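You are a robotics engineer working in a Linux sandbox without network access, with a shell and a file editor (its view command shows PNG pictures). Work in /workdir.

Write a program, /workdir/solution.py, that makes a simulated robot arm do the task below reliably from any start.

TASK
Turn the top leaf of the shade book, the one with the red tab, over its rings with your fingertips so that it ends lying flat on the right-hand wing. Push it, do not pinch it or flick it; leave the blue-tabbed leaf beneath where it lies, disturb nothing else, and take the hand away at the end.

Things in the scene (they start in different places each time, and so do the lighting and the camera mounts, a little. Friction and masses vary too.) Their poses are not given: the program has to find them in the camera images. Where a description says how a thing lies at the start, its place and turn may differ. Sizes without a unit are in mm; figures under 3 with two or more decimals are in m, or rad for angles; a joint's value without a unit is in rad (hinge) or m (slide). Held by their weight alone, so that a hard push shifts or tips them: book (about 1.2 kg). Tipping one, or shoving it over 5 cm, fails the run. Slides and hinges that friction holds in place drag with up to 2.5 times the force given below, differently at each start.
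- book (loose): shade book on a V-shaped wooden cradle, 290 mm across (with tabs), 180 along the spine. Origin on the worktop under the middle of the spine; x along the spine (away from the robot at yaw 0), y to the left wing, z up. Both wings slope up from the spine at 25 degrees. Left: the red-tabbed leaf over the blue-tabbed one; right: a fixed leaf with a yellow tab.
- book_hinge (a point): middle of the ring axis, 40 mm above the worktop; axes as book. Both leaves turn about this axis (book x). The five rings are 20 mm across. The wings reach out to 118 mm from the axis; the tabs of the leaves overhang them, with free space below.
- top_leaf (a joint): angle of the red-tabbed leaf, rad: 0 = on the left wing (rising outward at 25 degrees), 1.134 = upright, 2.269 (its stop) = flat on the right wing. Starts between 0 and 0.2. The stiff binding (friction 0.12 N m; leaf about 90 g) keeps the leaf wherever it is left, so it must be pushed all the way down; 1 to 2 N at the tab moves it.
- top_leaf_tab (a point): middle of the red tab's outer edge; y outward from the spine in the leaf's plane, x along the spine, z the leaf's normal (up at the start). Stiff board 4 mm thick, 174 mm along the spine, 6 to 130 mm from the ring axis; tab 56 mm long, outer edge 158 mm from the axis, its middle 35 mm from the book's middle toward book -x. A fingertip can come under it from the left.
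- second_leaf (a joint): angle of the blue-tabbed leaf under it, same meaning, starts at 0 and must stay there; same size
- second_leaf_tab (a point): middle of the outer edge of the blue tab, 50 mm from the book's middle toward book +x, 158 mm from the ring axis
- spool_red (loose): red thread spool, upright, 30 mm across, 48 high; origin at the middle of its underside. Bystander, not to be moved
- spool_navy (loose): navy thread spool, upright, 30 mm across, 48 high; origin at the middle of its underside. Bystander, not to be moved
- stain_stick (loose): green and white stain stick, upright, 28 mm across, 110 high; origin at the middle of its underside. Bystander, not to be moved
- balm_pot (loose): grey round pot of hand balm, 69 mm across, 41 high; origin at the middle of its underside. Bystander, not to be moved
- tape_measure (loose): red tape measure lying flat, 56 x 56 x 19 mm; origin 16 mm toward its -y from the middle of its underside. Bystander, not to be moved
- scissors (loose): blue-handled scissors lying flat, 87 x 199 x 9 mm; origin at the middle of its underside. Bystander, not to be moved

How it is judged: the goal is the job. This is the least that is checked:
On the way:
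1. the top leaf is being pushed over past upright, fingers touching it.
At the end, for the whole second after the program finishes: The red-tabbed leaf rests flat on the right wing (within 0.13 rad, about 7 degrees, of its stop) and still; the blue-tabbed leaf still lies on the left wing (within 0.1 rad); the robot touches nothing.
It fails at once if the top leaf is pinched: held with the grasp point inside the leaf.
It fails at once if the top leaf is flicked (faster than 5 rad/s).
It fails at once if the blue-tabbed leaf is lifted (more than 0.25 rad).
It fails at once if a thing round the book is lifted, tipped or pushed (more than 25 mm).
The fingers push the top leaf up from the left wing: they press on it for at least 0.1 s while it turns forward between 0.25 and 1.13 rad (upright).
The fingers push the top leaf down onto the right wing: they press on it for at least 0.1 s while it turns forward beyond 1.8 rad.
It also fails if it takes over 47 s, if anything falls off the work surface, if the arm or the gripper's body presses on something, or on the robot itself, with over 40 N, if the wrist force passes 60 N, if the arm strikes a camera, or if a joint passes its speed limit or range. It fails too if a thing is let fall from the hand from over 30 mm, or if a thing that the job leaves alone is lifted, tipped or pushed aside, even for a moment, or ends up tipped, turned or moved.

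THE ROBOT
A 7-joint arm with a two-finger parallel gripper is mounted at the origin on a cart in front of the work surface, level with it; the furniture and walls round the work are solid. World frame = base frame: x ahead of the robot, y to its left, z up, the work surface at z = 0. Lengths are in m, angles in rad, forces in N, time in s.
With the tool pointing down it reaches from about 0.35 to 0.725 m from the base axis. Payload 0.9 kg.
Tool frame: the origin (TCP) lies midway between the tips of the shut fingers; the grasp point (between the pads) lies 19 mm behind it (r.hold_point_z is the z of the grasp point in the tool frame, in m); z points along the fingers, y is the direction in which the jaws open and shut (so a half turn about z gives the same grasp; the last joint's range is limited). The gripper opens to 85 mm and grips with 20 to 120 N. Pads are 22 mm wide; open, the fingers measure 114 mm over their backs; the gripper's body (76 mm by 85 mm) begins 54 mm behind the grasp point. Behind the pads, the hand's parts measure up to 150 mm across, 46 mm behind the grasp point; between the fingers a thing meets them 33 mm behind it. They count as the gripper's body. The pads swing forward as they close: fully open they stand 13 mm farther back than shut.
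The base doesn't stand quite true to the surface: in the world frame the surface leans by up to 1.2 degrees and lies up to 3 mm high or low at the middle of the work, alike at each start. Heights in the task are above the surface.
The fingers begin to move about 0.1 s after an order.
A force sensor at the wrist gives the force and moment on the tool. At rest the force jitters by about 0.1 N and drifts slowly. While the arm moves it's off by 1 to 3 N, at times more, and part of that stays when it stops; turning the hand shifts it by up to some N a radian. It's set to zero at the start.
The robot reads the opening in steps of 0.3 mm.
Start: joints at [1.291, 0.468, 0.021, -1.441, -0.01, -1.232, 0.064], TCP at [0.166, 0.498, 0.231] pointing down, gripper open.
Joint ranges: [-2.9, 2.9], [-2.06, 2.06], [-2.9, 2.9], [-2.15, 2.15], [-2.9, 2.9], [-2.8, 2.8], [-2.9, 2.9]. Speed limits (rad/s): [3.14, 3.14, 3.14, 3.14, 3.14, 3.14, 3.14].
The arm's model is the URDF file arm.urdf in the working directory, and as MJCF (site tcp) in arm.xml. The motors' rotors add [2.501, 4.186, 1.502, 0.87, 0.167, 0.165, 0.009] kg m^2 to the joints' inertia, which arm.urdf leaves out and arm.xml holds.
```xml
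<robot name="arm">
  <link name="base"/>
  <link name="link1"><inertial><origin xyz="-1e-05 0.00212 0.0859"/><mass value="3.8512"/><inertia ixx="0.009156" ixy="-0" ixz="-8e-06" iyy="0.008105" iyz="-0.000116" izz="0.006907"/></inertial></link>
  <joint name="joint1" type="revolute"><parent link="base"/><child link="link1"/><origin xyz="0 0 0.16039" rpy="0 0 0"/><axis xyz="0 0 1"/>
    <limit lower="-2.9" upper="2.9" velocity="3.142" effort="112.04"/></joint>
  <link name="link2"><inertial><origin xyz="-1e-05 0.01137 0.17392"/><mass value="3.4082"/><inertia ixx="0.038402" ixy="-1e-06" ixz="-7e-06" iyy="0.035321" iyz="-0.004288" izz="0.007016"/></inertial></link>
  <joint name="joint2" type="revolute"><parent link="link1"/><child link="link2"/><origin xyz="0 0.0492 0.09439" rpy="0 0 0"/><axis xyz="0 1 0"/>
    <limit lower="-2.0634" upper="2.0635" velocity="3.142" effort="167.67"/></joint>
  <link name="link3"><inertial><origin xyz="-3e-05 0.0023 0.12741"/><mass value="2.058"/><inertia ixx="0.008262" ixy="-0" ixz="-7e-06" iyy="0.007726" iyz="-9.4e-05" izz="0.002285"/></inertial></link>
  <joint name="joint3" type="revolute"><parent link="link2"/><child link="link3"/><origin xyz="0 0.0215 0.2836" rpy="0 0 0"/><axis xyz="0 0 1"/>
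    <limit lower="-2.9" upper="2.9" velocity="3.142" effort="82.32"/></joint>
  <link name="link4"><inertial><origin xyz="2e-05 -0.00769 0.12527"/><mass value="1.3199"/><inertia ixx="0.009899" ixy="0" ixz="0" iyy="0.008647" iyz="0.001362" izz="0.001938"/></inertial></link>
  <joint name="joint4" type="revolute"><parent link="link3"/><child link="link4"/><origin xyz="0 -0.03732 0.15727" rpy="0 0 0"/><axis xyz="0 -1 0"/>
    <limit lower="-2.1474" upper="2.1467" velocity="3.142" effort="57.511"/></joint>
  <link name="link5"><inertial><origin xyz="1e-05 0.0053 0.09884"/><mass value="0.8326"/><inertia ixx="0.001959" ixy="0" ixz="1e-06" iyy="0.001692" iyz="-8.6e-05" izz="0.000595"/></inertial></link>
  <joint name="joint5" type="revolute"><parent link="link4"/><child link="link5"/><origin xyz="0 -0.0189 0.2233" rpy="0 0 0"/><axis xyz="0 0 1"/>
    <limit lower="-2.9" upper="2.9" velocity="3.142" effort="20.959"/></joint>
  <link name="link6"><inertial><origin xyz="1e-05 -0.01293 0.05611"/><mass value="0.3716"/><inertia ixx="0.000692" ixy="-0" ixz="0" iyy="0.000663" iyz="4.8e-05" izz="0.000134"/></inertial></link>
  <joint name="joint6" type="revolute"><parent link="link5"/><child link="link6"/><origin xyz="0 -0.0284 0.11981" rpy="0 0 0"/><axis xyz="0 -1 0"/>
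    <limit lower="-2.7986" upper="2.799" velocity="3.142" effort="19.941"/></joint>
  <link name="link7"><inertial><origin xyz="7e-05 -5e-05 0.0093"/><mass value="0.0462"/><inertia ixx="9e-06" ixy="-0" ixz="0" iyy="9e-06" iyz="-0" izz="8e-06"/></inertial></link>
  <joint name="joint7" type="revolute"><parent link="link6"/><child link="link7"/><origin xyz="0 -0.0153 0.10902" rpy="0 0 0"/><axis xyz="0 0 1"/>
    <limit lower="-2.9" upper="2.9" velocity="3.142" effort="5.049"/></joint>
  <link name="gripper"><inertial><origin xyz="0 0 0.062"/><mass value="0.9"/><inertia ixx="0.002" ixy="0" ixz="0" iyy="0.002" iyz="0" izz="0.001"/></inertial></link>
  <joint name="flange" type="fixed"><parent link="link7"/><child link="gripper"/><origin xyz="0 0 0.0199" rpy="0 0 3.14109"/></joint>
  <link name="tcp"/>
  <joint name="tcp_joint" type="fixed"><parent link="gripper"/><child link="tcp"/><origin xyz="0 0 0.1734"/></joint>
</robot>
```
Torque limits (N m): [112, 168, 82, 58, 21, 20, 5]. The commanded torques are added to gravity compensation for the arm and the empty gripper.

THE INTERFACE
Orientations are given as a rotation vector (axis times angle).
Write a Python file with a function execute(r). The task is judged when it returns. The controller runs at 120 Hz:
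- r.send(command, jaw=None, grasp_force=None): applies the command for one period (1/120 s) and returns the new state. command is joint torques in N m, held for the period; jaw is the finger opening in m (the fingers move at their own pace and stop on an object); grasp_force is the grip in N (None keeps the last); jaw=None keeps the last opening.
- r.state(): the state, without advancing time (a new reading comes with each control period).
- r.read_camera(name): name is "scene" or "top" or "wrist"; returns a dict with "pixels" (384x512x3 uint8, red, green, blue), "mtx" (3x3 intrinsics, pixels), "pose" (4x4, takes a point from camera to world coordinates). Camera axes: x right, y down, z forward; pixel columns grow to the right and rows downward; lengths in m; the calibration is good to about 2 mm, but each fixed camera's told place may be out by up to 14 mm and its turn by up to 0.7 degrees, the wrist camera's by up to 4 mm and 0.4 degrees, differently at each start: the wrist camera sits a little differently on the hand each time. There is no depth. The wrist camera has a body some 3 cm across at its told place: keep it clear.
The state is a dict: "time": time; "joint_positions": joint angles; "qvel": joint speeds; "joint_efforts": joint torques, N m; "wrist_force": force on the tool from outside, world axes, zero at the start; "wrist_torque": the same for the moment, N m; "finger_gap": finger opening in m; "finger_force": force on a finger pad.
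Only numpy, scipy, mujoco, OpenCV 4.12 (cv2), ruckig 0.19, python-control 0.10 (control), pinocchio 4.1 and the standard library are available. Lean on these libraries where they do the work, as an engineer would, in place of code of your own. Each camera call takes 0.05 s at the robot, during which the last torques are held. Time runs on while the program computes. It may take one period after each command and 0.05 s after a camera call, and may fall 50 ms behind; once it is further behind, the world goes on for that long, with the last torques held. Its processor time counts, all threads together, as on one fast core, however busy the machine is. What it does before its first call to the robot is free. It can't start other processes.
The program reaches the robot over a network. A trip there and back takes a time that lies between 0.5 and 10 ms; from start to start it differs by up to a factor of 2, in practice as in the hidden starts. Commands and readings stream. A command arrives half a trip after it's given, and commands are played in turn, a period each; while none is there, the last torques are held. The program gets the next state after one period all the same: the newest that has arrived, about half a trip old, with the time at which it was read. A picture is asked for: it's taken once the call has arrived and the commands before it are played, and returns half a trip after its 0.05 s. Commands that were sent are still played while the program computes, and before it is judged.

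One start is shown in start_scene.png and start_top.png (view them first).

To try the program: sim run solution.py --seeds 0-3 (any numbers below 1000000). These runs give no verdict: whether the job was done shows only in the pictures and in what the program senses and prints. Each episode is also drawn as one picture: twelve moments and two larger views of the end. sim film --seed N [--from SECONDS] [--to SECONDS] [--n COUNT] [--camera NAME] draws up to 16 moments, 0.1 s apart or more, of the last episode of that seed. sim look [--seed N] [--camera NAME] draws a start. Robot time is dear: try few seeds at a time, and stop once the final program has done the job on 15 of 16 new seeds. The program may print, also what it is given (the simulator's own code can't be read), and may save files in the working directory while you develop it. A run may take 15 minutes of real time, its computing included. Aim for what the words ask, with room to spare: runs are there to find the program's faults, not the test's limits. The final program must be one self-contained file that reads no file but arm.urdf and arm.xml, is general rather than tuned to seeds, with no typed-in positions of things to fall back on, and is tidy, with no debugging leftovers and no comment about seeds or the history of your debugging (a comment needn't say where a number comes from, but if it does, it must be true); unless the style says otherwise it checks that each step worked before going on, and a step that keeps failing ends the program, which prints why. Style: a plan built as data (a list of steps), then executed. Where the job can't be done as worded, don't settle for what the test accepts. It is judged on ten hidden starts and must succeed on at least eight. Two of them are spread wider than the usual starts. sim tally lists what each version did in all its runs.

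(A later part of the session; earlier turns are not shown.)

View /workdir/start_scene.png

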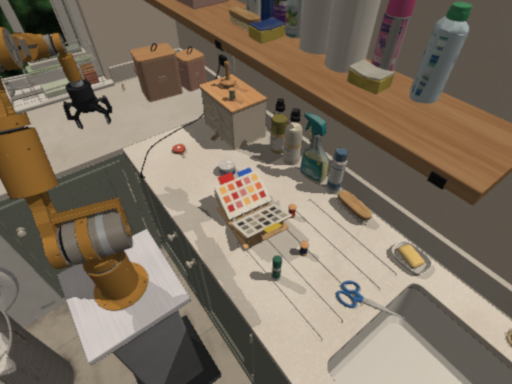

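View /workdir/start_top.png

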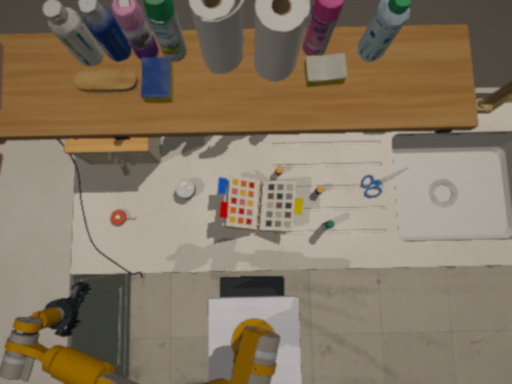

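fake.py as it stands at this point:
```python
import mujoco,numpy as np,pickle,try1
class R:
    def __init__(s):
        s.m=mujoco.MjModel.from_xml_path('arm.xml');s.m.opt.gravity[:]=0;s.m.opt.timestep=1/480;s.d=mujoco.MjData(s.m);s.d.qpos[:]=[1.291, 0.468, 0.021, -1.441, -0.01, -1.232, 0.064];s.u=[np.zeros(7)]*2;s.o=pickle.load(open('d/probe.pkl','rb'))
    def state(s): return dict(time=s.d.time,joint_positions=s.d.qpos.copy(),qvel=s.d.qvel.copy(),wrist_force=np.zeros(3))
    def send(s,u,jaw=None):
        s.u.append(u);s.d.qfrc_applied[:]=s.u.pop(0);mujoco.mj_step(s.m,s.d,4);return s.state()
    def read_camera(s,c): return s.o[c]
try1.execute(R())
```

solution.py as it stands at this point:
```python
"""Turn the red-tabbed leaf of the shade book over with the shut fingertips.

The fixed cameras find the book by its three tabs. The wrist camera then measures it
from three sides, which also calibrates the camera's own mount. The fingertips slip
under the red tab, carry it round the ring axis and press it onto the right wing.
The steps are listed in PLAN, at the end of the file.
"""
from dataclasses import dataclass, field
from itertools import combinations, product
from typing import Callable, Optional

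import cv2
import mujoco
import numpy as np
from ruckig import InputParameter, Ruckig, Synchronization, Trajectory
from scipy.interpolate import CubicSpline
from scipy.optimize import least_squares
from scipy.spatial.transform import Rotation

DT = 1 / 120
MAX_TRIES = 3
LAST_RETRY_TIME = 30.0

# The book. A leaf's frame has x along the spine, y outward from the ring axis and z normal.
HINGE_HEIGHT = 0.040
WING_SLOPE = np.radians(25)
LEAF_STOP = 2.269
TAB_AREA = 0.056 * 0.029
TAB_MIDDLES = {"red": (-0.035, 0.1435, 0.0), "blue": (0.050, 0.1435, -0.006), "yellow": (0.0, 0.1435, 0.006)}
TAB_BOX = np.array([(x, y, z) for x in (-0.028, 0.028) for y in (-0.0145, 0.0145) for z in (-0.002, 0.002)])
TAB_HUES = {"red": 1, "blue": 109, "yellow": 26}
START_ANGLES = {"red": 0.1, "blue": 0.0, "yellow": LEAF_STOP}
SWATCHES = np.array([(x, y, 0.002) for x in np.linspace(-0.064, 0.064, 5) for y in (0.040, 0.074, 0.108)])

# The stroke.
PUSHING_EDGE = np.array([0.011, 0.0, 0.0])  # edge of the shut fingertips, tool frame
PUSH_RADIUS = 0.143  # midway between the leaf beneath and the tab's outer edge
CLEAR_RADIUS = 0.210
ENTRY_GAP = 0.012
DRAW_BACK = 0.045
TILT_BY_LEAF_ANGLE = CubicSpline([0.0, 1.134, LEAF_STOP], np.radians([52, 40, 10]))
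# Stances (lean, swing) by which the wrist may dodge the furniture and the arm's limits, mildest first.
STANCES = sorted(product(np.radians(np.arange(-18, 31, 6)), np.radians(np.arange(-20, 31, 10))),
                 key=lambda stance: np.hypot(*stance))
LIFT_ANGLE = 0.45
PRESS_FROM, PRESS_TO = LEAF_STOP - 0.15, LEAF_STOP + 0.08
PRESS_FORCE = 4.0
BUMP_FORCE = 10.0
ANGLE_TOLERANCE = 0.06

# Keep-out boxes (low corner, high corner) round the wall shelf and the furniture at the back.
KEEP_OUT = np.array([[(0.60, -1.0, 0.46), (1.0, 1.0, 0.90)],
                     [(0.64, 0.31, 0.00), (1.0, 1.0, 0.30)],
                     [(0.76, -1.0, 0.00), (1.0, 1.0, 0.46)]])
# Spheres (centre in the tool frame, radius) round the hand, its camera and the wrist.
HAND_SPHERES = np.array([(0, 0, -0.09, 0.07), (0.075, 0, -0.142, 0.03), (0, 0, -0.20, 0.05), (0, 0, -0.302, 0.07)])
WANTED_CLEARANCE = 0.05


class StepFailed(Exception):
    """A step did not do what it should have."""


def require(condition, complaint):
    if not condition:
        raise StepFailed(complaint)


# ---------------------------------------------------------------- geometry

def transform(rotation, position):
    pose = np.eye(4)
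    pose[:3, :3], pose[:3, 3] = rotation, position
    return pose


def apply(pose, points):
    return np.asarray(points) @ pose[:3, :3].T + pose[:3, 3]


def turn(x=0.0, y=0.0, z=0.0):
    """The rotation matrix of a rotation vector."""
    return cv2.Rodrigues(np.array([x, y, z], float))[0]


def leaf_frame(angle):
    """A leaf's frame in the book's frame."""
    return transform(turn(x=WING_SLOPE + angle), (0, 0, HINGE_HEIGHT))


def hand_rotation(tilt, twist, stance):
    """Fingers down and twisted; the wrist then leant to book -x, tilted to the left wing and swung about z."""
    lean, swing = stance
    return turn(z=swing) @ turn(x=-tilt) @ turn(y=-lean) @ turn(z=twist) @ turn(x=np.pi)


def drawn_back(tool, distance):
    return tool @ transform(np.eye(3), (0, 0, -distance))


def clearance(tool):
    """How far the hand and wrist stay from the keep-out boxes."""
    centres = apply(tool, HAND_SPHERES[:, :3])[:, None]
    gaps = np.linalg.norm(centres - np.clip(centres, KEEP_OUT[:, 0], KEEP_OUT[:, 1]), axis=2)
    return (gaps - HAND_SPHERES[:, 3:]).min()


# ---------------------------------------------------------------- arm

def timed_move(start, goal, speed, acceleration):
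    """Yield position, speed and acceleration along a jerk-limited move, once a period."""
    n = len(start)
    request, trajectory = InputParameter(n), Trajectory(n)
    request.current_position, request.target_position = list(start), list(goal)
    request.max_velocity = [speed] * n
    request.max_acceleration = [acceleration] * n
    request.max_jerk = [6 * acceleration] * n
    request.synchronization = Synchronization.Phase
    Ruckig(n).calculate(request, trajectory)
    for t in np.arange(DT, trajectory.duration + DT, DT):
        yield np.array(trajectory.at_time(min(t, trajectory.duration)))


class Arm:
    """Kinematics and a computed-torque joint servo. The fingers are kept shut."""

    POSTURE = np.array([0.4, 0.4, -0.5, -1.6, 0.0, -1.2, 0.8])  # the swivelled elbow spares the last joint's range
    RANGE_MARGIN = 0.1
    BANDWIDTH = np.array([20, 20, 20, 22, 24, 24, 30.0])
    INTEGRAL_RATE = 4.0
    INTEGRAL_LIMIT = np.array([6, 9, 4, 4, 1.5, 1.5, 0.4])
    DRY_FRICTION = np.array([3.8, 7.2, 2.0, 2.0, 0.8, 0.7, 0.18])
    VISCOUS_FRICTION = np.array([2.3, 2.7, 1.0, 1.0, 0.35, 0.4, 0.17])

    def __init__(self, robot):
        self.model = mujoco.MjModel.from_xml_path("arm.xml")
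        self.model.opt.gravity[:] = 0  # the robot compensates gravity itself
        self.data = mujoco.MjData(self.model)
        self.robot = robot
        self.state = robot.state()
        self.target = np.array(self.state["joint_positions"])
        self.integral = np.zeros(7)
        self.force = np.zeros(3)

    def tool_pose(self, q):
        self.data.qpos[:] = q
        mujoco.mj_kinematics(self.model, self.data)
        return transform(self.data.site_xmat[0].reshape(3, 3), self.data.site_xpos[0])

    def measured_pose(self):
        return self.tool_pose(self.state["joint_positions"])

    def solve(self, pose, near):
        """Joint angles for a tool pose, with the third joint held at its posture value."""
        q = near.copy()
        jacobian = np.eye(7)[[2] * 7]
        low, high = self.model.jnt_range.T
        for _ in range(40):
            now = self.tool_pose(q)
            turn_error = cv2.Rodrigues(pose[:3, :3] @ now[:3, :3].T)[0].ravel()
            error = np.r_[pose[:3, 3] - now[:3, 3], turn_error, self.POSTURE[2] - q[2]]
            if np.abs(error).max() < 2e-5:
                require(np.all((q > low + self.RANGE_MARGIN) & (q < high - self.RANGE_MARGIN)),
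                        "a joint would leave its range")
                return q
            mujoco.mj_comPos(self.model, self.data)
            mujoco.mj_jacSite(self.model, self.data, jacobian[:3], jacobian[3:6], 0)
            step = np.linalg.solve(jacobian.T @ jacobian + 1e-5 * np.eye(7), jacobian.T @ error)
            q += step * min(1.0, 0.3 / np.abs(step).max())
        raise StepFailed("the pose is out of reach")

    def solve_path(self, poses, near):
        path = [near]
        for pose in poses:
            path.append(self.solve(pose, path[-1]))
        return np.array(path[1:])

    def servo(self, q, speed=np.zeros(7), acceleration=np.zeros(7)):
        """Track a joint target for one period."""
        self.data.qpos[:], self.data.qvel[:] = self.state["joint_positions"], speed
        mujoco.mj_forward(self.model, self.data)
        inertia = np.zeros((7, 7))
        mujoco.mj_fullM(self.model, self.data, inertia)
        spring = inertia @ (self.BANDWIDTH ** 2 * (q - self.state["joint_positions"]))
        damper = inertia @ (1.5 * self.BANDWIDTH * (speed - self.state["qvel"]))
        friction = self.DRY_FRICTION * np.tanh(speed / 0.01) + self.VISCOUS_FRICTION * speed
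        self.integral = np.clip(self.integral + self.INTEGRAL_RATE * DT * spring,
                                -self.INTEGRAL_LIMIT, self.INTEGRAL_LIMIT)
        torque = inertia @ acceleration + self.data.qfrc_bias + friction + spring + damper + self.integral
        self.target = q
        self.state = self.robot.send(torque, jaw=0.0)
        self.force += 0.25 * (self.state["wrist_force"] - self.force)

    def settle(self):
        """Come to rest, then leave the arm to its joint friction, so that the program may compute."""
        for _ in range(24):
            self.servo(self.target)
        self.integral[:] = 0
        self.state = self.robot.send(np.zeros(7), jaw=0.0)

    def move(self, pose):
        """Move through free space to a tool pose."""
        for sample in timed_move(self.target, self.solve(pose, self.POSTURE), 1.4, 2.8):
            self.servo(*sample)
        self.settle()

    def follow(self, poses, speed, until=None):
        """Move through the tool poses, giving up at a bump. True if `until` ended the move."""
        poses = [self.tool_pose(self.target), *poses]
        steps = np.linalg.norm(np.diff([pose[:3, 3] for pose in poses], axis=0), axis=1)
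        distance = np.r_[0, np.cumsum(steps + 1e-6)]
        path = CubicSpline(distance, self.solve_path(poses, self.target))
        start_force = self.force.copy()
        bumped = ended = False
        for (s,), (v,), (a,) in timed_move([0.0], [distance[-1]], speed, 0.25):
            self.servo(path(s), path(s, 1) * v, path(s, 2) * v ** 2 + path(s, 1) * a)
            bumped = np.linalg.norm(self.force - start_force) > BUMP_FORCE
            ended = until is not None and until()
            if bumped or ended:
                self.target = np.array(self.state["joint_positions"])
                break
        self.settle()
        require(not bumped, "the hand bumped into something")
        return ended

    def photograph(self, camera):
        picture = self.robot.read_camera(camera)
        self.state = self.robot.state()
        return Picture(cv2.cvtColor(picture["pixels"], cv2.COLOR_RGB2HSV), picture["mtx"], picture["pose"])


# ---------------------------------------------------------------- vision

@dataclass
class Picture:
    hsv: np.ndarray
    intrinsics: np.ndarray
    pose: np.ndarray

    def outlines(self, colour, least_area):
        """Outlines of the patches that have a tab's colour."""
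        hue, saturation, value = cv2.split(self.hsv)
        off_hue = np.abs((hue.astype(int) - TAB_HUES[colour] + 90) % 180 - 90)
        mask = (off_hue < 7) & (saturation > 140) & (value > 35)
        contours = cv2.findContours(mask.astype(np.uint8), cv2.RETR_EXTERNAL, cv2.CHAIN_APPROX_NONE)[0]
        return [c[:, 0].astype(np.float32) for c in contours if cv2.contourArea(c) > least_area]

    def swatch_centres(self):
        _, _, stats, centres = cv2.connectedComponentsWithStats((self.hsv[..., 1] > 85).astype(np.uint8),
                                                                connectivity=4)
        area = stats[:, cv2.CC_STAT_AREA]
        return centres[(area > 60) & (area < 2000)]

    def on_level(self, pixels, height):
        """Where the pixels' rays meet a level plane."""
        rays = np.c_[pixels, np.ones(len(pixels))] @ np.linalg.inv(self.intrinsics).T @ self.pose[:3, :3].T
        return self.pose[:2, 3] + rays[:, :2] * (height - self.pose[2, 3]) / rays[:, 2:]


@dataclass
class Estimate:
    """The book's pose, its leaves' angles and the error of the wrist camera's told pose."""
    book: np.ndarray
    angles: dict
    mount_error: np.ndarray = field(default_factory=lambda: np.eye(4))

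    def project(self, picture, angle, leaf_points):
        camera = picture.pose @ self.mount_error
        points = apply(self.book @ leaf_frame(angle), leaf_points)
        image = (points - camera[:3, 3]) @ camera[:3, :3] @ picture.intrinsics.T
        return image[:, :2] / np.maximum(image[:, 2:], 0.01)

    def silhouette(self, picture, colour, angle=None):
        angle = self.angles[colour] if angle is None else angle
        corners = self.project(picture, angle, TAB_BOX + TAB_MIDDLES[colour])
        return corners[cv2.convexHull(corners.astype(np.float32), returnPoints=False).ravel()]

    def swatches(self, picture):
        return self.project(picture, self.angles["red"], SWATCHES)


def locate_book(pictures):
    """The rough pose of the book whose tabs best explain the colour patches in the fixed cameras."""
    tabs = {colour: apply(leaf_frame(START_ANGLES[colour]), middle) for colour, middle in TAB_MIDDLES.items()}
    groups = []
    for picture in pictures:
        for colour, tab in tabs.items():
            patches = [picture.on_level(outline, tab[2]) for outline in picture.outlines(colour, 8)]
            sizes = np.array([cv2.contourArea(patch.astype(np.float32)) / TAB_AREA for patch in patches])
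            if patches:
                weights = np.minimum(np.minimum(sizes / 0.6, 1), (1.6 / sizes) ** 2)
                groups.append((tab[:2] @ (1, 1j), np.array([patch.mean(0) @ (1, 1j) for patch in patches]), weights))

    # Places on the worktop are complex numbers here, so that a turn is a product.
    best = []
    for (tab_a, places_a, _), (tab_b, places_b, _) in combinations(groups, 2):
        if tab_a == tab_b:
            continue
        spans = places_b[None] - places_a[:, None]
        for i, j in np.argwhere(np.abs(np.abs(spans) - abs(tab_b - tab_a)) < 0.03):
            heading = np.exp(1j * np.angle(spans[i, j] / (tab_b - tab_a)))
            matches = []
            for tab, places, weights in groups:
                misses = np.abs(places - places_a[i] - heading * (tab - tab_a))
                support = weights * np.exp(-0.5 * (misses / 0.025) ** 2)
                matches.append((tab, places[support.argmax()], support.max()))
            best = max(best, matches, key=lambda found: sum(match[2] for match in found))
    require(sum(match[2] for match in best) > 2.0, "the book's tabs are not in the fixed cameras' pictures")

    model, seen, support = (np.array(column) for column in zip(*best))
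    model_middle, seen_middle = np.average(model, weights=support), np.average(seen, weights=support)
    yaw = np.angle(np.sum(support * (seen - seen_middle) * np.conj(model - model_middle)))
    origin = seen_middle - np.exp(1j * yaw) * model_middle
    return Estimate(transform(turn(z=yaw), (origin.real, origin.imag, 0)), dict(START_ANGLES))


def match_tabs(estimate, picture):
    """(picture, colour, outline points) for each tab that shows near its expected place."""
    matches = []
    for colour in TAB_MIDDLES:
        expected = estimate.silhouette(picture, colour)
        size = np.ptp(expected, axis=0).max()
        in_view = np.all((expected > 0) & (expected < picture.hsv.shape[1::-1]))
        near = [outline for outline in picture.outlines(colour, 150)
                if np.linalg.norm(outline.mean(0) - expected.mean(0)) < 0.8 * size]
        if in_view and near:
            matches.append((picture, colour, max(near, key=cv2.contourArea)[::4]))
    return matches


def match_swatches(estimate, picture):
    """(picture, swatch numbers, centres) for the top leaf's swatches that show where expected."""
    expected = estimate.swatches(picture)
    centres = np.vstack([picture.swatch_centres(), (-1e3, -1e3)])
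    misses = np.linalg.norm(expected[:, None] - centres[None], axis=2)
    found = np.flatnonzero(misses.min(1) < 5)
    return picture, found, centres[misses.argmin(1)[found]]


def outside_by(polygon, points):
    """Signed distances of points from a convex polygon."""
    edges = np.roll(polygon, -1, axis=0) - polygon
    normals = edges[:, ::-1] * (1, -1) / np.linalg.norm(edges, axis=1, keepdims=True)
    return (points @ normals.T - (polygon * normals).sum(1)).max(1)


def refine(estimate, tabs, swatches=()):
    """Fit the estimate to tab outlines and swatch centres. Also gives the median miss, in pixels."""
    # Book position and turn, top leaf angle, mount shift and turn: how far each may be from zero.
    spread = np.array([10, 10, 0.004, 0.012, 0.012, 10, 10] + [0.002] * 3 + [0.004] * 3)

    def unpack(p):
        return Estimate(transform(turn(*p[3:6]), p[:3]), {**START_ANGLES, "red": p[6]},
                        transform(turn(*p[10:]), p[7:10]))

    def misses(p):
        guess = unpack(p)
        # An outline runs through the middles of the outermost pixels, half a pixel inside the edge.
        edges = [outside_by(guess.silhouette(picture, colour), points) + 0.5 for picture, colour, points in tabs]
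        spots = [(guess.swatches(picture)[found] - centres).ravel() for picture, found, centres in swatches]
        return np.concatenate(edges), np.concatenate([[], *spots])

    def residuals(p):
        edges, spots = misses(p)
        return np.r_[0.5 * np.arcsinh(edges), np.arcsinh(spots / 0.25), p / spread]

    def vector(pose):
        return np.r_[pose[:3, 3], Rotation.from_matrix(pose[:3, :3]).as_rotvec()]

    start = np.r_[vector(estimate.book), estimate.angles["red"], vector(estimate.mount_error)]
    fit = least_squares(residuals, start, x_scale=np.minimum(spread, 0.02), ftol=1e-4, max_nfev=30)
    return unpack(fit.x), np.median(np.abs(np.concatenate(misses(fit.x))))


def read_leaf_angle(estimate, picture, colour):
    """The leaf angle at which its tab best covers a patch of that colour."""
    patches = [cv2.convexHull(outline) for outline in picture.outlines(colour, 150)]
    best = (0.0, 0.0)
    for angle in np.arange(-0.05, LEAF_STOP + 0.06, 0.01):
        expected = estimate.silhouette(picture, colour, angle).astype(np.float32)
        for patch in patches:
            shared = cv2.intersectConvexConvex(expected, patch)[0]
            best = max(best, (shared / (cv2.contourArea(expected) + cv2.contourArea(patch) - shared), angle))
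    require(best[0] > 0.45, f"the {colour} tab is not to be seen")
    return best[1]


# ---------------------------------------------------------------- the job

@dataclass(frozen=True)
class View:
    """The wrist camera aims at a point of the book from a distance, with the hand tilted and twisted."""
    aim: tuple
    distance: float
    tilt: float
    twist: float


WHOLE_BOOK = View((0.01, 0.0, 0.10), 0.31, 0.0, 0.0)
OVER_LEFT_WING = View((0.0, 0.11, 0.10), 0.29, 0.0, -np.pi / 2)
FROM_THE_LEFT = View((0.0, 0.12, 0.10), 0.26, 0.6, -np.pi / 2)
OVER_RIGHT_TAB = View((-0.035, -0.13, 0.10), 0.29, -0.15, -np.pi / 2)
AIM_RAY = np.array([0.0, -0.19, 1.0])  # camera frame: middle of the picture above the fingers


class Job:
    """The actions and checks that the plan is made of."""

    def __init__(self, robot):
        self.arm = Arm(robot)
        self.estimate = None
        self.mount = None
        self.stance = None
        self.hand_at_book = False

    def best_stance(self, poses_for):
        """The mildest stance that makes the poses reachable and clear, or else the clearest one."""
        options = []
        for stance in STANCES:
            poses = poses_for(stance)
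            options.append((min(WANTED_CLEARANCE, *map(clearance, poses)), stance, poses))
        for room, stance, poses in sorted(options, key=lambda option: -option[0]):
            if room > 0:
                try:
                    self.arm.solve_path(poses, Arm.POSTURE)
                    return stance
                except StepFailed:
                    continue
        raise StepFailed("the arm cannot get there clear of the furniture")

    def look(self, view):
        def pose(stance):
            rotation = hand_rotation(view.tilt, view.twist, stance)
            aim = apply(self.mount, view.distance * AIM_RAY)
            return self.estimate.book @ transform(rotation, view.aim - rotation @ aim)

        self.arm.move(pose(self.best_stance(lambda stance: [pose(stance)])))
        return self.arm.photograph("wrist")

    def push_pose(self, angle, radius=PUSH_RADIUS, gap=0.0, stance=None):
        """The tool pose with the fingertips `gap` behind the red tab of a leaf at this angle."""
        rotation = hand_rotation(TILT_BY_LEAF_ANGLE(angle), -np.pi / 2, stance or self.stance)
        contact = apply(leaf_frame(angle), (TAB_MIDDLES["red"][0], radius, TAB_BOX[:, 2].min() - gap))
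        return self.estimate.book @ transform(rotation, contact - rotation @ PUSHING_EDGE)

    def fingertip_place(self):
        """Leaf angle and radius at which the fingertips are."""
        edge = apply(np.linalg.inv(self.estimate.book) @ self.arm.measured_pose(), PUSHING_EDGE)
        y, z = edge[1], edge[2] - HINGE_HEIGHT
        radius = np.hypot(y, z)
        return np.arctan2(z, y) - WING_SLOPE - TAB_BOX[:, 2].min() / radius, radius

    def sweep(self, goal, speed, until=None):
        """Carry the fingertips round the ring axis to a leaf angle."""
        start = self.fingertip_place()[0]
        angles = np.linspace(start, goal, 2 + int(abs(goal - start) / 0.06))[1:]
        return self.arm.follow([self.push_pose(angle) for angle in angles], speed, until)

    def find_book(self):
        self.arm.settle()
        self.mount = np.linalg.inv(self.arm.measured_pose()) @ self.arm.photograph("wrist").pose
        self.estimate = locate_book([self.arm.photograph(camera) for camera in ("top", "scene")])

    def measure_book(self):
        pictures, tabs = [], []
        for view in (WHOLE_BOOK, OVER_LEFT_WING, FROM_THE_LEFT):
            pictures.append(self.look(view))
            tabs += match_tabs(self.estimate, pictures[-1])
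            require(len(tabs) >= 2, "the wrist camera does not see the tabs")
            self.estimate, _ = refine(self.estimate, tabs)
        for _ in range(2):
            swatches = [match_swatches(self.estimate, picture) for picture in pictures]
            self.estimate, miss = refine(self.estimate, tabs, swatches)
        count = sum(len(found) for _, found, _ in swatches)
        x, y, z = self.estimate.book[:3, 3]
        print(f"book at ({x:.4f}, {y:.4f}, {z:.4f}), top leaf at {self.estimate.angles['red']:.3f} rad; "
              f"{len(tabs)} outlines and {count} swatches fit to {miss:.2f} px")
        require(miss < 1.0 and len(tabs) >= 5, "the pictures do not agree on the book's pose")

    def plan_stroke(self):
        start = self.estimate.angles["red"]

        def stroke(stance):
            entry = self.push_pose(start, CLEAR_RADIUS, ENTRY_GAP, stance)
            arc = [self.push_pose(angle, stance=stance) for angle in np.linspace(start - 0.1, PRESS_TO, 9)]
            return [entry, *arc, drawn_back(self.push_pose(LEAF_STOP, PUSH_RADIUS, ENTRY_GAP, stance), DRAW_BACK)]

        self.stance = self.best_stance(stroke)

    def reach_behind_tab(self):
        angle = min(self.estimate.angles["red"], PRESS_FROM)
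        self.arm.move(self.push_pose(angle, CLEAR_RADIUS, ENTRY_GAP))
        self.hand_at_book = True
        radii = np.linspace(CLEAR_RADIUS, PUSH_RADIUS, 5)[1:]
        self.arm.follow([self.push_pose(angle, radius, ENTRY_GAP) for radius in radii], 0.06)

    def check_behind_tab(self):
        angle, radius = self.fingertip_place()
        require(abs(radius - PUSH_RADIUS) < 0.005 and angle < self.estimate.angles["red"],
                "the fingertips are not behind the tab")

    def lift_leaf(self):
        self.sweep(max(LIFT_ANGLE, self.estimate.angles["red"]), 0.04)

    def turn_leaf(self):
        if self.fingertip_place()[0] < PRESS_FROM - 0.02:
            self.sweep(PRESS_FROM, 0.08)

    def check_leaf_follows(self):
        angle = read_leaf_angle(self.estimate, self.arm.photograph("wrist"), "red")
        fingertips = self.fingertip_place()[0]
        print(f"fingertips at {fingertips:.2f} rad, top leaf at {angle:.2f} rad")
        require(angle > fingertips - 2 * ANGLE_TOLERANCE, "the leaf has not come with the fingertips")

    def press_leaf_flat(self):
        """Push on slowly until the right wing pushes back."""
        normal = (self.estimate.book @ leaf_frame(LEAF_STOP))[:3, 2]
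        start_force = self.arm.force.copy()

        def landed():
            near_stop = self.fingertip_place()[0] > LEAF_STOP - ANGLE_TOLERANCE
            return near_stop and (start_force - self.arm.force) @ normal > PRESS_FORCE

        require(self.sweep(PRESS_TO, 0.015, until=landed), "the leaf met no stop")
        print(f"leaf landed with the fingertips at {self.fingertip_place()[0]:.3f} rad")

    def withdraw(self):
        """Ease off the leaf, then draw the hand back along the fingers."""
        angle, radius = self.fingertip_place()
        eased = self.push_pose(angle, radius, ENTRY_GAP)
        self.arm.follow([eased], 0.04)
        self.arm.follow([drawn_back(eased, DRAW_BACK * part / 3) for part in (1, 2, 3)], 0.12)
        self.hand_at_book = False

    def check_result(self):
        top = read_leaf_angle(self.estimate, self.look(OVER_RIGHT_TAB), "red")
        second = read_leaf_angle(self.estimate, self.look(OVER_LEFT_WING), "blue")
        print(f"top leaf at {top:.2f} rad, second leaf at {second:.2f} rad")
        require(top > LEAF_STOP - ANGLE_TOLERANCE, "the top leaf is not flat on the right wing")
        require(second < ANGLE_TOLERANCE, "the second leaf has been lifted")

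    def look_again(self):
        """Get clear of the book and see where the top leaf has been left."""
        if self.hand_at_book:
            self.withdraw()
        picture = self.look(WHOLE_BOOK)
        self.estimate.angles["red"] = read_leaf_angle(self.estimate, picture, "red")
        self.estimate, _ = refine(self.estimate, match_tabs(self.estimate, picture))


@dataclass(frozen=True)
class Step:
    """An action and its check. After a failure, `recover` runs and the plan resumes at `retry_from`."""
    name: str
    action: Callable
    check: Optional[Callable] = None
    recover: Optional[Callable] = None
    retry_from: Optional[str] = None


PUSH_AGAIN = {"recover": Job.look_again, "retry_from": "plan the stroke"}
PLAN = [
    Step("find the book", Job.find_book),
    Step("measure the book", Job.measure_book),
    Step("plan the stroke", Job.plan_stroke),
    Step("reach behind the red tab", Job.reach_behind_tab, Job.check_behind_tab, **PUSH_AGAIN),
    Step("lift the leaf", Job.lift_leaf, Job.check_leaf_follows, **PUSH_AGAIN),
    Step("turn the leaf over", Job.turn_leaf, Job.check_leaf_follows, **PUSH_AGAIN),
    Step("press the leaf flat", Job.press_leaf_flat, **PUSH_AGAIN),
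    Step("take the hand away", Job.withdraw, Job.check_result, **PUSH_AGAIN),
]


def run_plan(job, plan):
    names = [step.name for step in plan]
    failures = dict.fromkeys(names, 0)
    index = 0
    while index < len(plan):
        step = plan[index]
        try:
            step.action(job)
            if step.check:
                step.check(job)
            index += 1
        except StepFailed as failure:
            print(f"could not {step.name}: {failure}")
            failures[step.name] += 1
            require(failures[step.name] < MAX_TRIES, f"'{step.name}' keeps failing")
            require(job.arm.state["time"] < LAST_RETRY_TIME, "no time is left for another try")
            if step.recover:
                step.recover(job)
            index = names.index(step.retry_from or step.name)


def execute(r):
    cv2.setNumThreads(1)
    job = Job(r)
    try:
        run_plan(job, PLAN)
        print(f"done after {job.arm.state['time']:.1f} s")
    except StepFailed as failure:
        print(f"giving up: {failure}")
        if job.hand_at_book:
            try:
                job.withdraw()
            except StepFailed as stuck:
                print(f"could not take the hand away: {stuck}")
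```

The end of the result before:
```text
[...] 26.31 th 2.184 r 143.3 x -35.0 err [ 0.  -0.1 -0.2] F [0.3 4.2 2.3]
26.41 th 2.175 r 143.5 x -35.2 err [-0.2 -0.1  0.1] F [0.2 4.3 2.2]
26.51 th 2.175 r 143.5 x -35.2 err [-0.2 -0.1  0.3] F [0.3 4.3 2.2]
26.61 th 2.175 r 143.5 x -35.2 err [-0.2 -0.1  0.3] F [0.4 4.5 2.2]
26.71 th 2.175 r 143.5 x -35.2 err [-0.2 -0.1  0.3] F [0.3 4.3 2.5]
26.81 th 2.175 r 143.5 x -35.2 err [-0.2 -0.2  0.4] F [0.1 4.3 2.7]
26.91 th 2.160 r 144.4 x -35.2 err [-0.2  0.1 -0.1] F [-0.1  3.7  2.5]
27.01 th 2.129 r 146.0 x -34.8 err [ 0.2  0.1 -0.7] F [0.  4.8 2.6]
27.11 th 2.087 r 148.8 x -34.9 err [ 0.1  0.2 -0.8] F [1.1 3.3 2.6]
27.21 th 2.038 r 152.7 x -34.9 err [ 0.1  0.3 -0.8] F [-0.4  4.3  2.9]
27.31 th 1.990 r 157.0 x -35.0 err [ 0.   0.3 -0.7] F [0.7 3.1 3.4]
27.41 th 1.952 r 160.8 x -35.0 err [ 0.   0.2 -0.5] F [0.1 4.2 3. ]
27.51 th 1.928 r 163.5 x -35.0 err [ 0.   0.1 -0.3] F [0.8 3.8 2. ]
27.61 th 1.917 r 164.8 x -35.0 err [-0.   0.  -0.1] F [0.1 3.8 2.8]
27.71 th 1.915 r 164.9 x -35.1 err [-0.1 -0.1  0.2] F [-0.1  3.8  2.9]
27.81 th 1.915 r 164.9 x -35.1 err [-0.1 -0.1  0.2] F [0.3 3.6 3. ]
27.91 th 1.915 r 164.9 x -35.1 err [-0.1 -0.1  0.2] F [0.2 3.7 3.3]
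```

```bash
cd /workdir; python - <<'E'
s=open('solution.py').read()
def rep(a,b):
    global s
    assert s.count(a)==1,a
    s=s.replace(a,b)
def between(a,b,new):
    global s
    i=s.index(a);j=s.index(b,i);s=s[:i]+new+s[j:]
rep("LAST_RETRY_TIME = 30.0","LAST_RETRY_TIME = 25.0  # a later try would overrun the time allowed")
rep("LEAF_STOP - 0.15, LEAF_STOP + 0.08","LEAF_STOP - 0.09, LEAF_STOP + 0.06")
rep("PRESS_FORCE = 4.0\nBUMP_FORCE = 10.0","PRESS_FORCE = 3.0\nBUMP_FORCE = 12.0")
rep('''def follow(self, poses, speed, until=None):''','''def follow(self, poses, speed, until=None, bump_force=BUMP_FORCE):''')
rep("> BUMP_FORCE","> bump_force")
rep("self.arm.follow([eased], 0.04)","self.arm.follow([eased], 0.04, bump_force=np.inf)  # unloading is no bump")
between('''    def move(self, pose):''','''    def follow''','''    def move_joints(self, q):
        for sample in timed_move(self.target, q, 1.4, 2.8):
            self.servo(*sample)
        self.settle()

    def move(self, pose):
        """Move through free space to a tool pose."""
        self.move_joints(self.solve(pose, self.POSTURE))

''')
between("    def outlines(","    def swatch_centres",'''    def mask(self, colour):
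        """1 where a pixel has a tab's colour."""
        hue, saturation, value = cv2.split(self.hsv)
        off_hue = np.abs((hue.astype(int) - TAB_HUES[colour] + 90) % 180 - 90)
        return ((off_hue < 7) & (saturation > 135) & (value > 30)).astype(np.uint8)

    def outlines(self, colour, least_area):
        contours = cv2.findContours(self.mask(colour), cv2.RETR_EXTERNAL, cv2.CHAIN_APPROX_NONE)[0]
        return [c[:, 0].astype(np.float32) for c in contours if cv2.contourArea(c) > least_area]

''')
between("def match_tabs","def match_swatches",'''def match_tabs(estimate, picture):
    """(picture, colour, outline points) for each tab that shows near its expected place and size."""
    matches = []
    for colour in TAB_MIDDLES:
        expected = estimate.silhouette(picture, colour)
        outlines = picture.outlines(colour, 150)
        if not (outlines and picture.contains(expected)):
            continue
        size, area = np.ptp(expected, axis=0).max(), cv2.contourArea(expected.astype(np.float32))
        mismatch = [np.hypot(np.linalg.norm(outline.mean(0) - expected.mean(0)) / size,
                             np.log(cv2.contourArea(outline) / area)) for outline in outlines]
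        if min(mismatch) < 0.9:
            matches.append((picture, colour, outlines[np.argmin(mismatch)][::4]))
    return matches


''')
rep("    def on_level(",'''    def contains(self, pixels):
        return np.all((pixels > 0) & (pixels < self.hsv.shape[1::-1]))

    def on_level(''')
between("def refine(","    def unpack",'''def refine(estimate, tabs, swatches=(), calibrated=False):
    """Fit the estimate to tab outlines and swatch centres. Also gives the median miss, in pixels.

    Once calibrated, only the book's place on the worktop and the top leaf's angle may change.
    """
    def vector(pose):
        return np.r_[pose[:3, 3], Rotation.from_matrix(pose[:3, :3]).as_rotvec()]

    # Unknowns: book position and turn, top leaf angle, mount shift and turn. Each has a prior and a spread.
    start = np.r_[vector(estimate.book), estimate.angles["red"], vector(estimate.mount_error)]
    prior, spread = np.zeros(13), np.array([10, 10, 0.004, 0.012, 0.012, 10, 10] + [0.002] * 3 + [0.004] * 3)
    if calibrated:
        prior, spread = start, np.where(spread > 1, spread, spread / 30)

''')
rep("p / spread]","(p - prior) / spread]")
between('''    def vector(pose):
        return np.r_[pose[:3, 3], Rotation.from_matrix(pose[:3, :3]).as_rotvec()]

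    start =''',"    fit = least","")
between("def read_leaf_angle","    require(best[0]",'''def read_leaf_angle(estimate, picture, colour):
    """The leaf angle at which its tab is best filled with its colour, with none of it just outside."""
    mask = picture.mask(colour)
    rim = 5
    best = (0.0, 0.0)
    for angle in np.arange(-0.05, LEAF_STOP + 0.06, 0.01):
        expected = estimate.silhouette(picture, colour, angle)
        if not picture.contains(expected):
            continue
        low, high = np.maximum(expected.min(0).astype(int) - rim, 0), expected.max(0).astype(int) + rim + 1
        seen = mask[low[1]:high[1], low[0]:high[0]]
        tab = cv2.fillConvexPoly(np.zeros_like(seen), np.round(expected - low).astype(np.int32), 1)
        around = cv2.dilate(tab, None, iterations=rim)
        best = max(best, (np.count_nonzero(tab & seen) / np.count_nonzero(tab | (seen & around)), angle))
''')
rep('''        self.sweep(max(LIFT_ANGLE, self.estimate.angles["red"]), 0.04)
''','''        self.sweep(np.clip(self.estimate.angles["red"], LIFT_ANGLE, PRESS_FROM), 0.04)
''')
rep("self.sweep(PRESS_TO, 0.015, until=landed)","self.sweep(PRESS_TO, 0.006, until=landed)")
rep("match_tabs(self.estimate, picture))\n",'''tabs, calibrated=True)

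    def go_home(self):
        self.arm.move_joints(self.home)
''')
rep("        self.estimate, _ = refine(self.estimate, tabs, calibrated",'''        tabs = match_tabs(self.estimate, picture)
        require(tabs, "the wrist camera does not see the tabs")
        self.estimate, _ = refine(self.estimate, tabs, calibrated''')
rep("        self.estimate = None\n","        self.home = self.arm.target.copy()\n        self.estimate = None\n")
rep('Job.measure_book),','Job.measure_book, recover=Job.go_home, retry_from="find the book"),')
rep('''    Step("take the hand away", Job.withdraw, Job.check_result, **PUSH_AGAIN),
''','''    Step("let go of the leaf", Job.withdraw, Job.check_result, **PUSH_AGAIN),
    Step("take the hand away", Job.go_home),
''')
open('solution.py','w').write(s)
E
cat > re.py.tmp <<'E'
import pickle,glob,time,sys
from solution import *
np.set_printoptions(precision=4,suppress=True,linewidth=160)
P=lambda p:Picture(cv2.cvtColor(p['pixels'],cv2.COLOR_RGB2HSV),p['mtx'],p['pose'])
for f in sorted(glob.glob('d/r_*')):
    l,pics,B,M=pickle.load(open(f,'rb'));pp=[P(p[2]) for p in pics]
    e=locate_book(pp[1:3]);e0=e.book.copy();tabs=[]
    for p in pp[3:6]:
        tabs+=match_tabs(e,p);e,m=refine(e,tabs)
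    for i in range(2):
        sw=[match_swatches(e,p) for p in pp[3:6]];e,m=refine(e,tabs,sw)
    t=time.time()
    print(f,'coarse err',(e0-e.book)[:2,3],len(tabs),m,[round(read_leaf_angle(e,p,'red'),2) for p in pp[6:9]],time.time()-t)
    e.angles['red']=LEAF_STOP
    e2,m=refine(e,match_tabs(e,pp[-1])+match_tabs(e,pp[-2]),calibrated=True);D=np.linalg.inv(e.book)@e2.book;print('  book moved',D[:3,3],D[1,0],m,e2.angles['red'])
E
mv re.py.tmp replay.py; python replay.py
mkdir -p lk; for s in $(seq 100 139); do for c in top scene; do f=$(sim look --seed $s --camera $c | cut -d' ' -f2); mv $f lk/${s}_$c.png; done; done
cat > lk.py <<'E'
import pickle
from solution import *
o=pickle.load(open('d/probe.pkl','rb'));ims=[]
for s in range(100,140):
    im={c:cv2.imread(f'lk/{s}_{c}.png') for c in('top','scene')}
    pp=[Picture(cv2.cvtColor(im[c],cv2.COLOR_BGR2HSV),o[c]['mtx'],o[c]['pose']) for c in im]
    I=im['top'].copy()
    try:
        e=locate_book(pp);print(s,e.book[:2,3].round(3),round(np.arctan2(e.book[1,0],e.book[0,0]),2))
        for c in TAB_MIDDLES: cv2.polylines(I,[e.silhouette(pp[0],c).round().astype(np.int32)],True,(0,255,0))
    except StepFailed as x: print(s,x)
    ims.append(I[120:280,100:400])
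cv2.imwrite('m.png',np.vstack([np.hstack(ims[k:k+5]) for k in range(0,40,5)]))
E
python lk.py; sim tally
```

View /workdir/m.png

```text
d/r_0.438_-0.042.pkl coarse err [0.0054 0.0038] 7 0.4328640103541943 [np.float64(0.45), np.float64(2.11), np.float64(2.25)] 0.24533748626708984
  book moved [-0.0007  0.0002 -0.    ] -0.000525113641425492 0.8665250336784425 2.112426901993036
d/r_0.550_0.107.pkl coarse err [-0.0044  0.0111] 7 0.3958372000101633 [np.float64(0.44), np.float64(2.11), np.float64(2.25)] 0.2776491641998291
  book moved [-0.0006  0.0007 -0.    ] -0.0024395259168598356 0.5689560198374863 2.2584325878316385
100 [0.5   0.035] -0.16
101 [ 0.531 -0.054] 0.05
102 [0.441 0.034] 0.01
103 [ 0.509 -0.137] 0.15
104 [ 0.532 -0.06 ] -0.09
105 [0.574 0.053] 0.05
106 [ 0.543 -0.08 ] -0.02
107 [0.552 0.078] 0.11
108 [ 0.517 -0.105] -0.06
109 [ 0.517 -0.002] -0.05
110 [0.439 0.043] 0.0
111 [ 0.496 -0.056] 0.1
112 [ 0.466 -0.103] -0.13
113 [ 0.535 -0.107] 0.1
114 [ 0.523 -0.141] 0.07
115 [ 0.436 -0.004] 0.15
116 [0.566 0.084] 0.12
117 [ 0.508 -0.054] -0.06
118 [0.526 0.138] -0.09
119 [0.585 0.053] -0.08
120 [ 0.486 -0.067] 0.1
121 [ 0.439 -0.004] 0.06
122 [ 0.479 -0.155] -0.03
123 [ 0.488 -0.036] -0.11
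124 [ 0.57  -0.055] 0.09
125 [0.563 0.007] -0.12
126 [0.586 0.103] 0.2
127 [ 0.531 -0.036] 0.17
128 [ 0.486 -0.061] 0.01
129 [ 0.513 -0.16 ] 0.15
130 [ 0.593 -0.016] 0.01
131 [ 0.522 -0.086] -0.11
132 [0.507 0.017] 0.13
133 [0.439 0.025] 0.07
134 [ 0.464 -0.048] 0.12
135 [0.589 0.03 ] 0.17
136 [ 0.495 -0.084] 0.02
137 [0.53  0.021] 0.04
138 [0.491 0.083] 0.2
139 [0.45  0.053] -0.15
version 1, probe.py: 1 runs, on seeds 0; peak wrist force 0 N, highest fall 0 mm, largest shift of a thing to be left alone 0 mm
version 2, try1.py: 2 runs, on seeds 0-1; peak wrist force 1 N, highest fall 0 mm, largest shift of a thing to be left alone 0 mm
version 3, dbg.py: 2 runs, on seeds 0-1; peak wrist force 12 N, highest fall 0 mm, largest shift of a thing to be left alone 0 mm
The program as it stands hasn't run.
```

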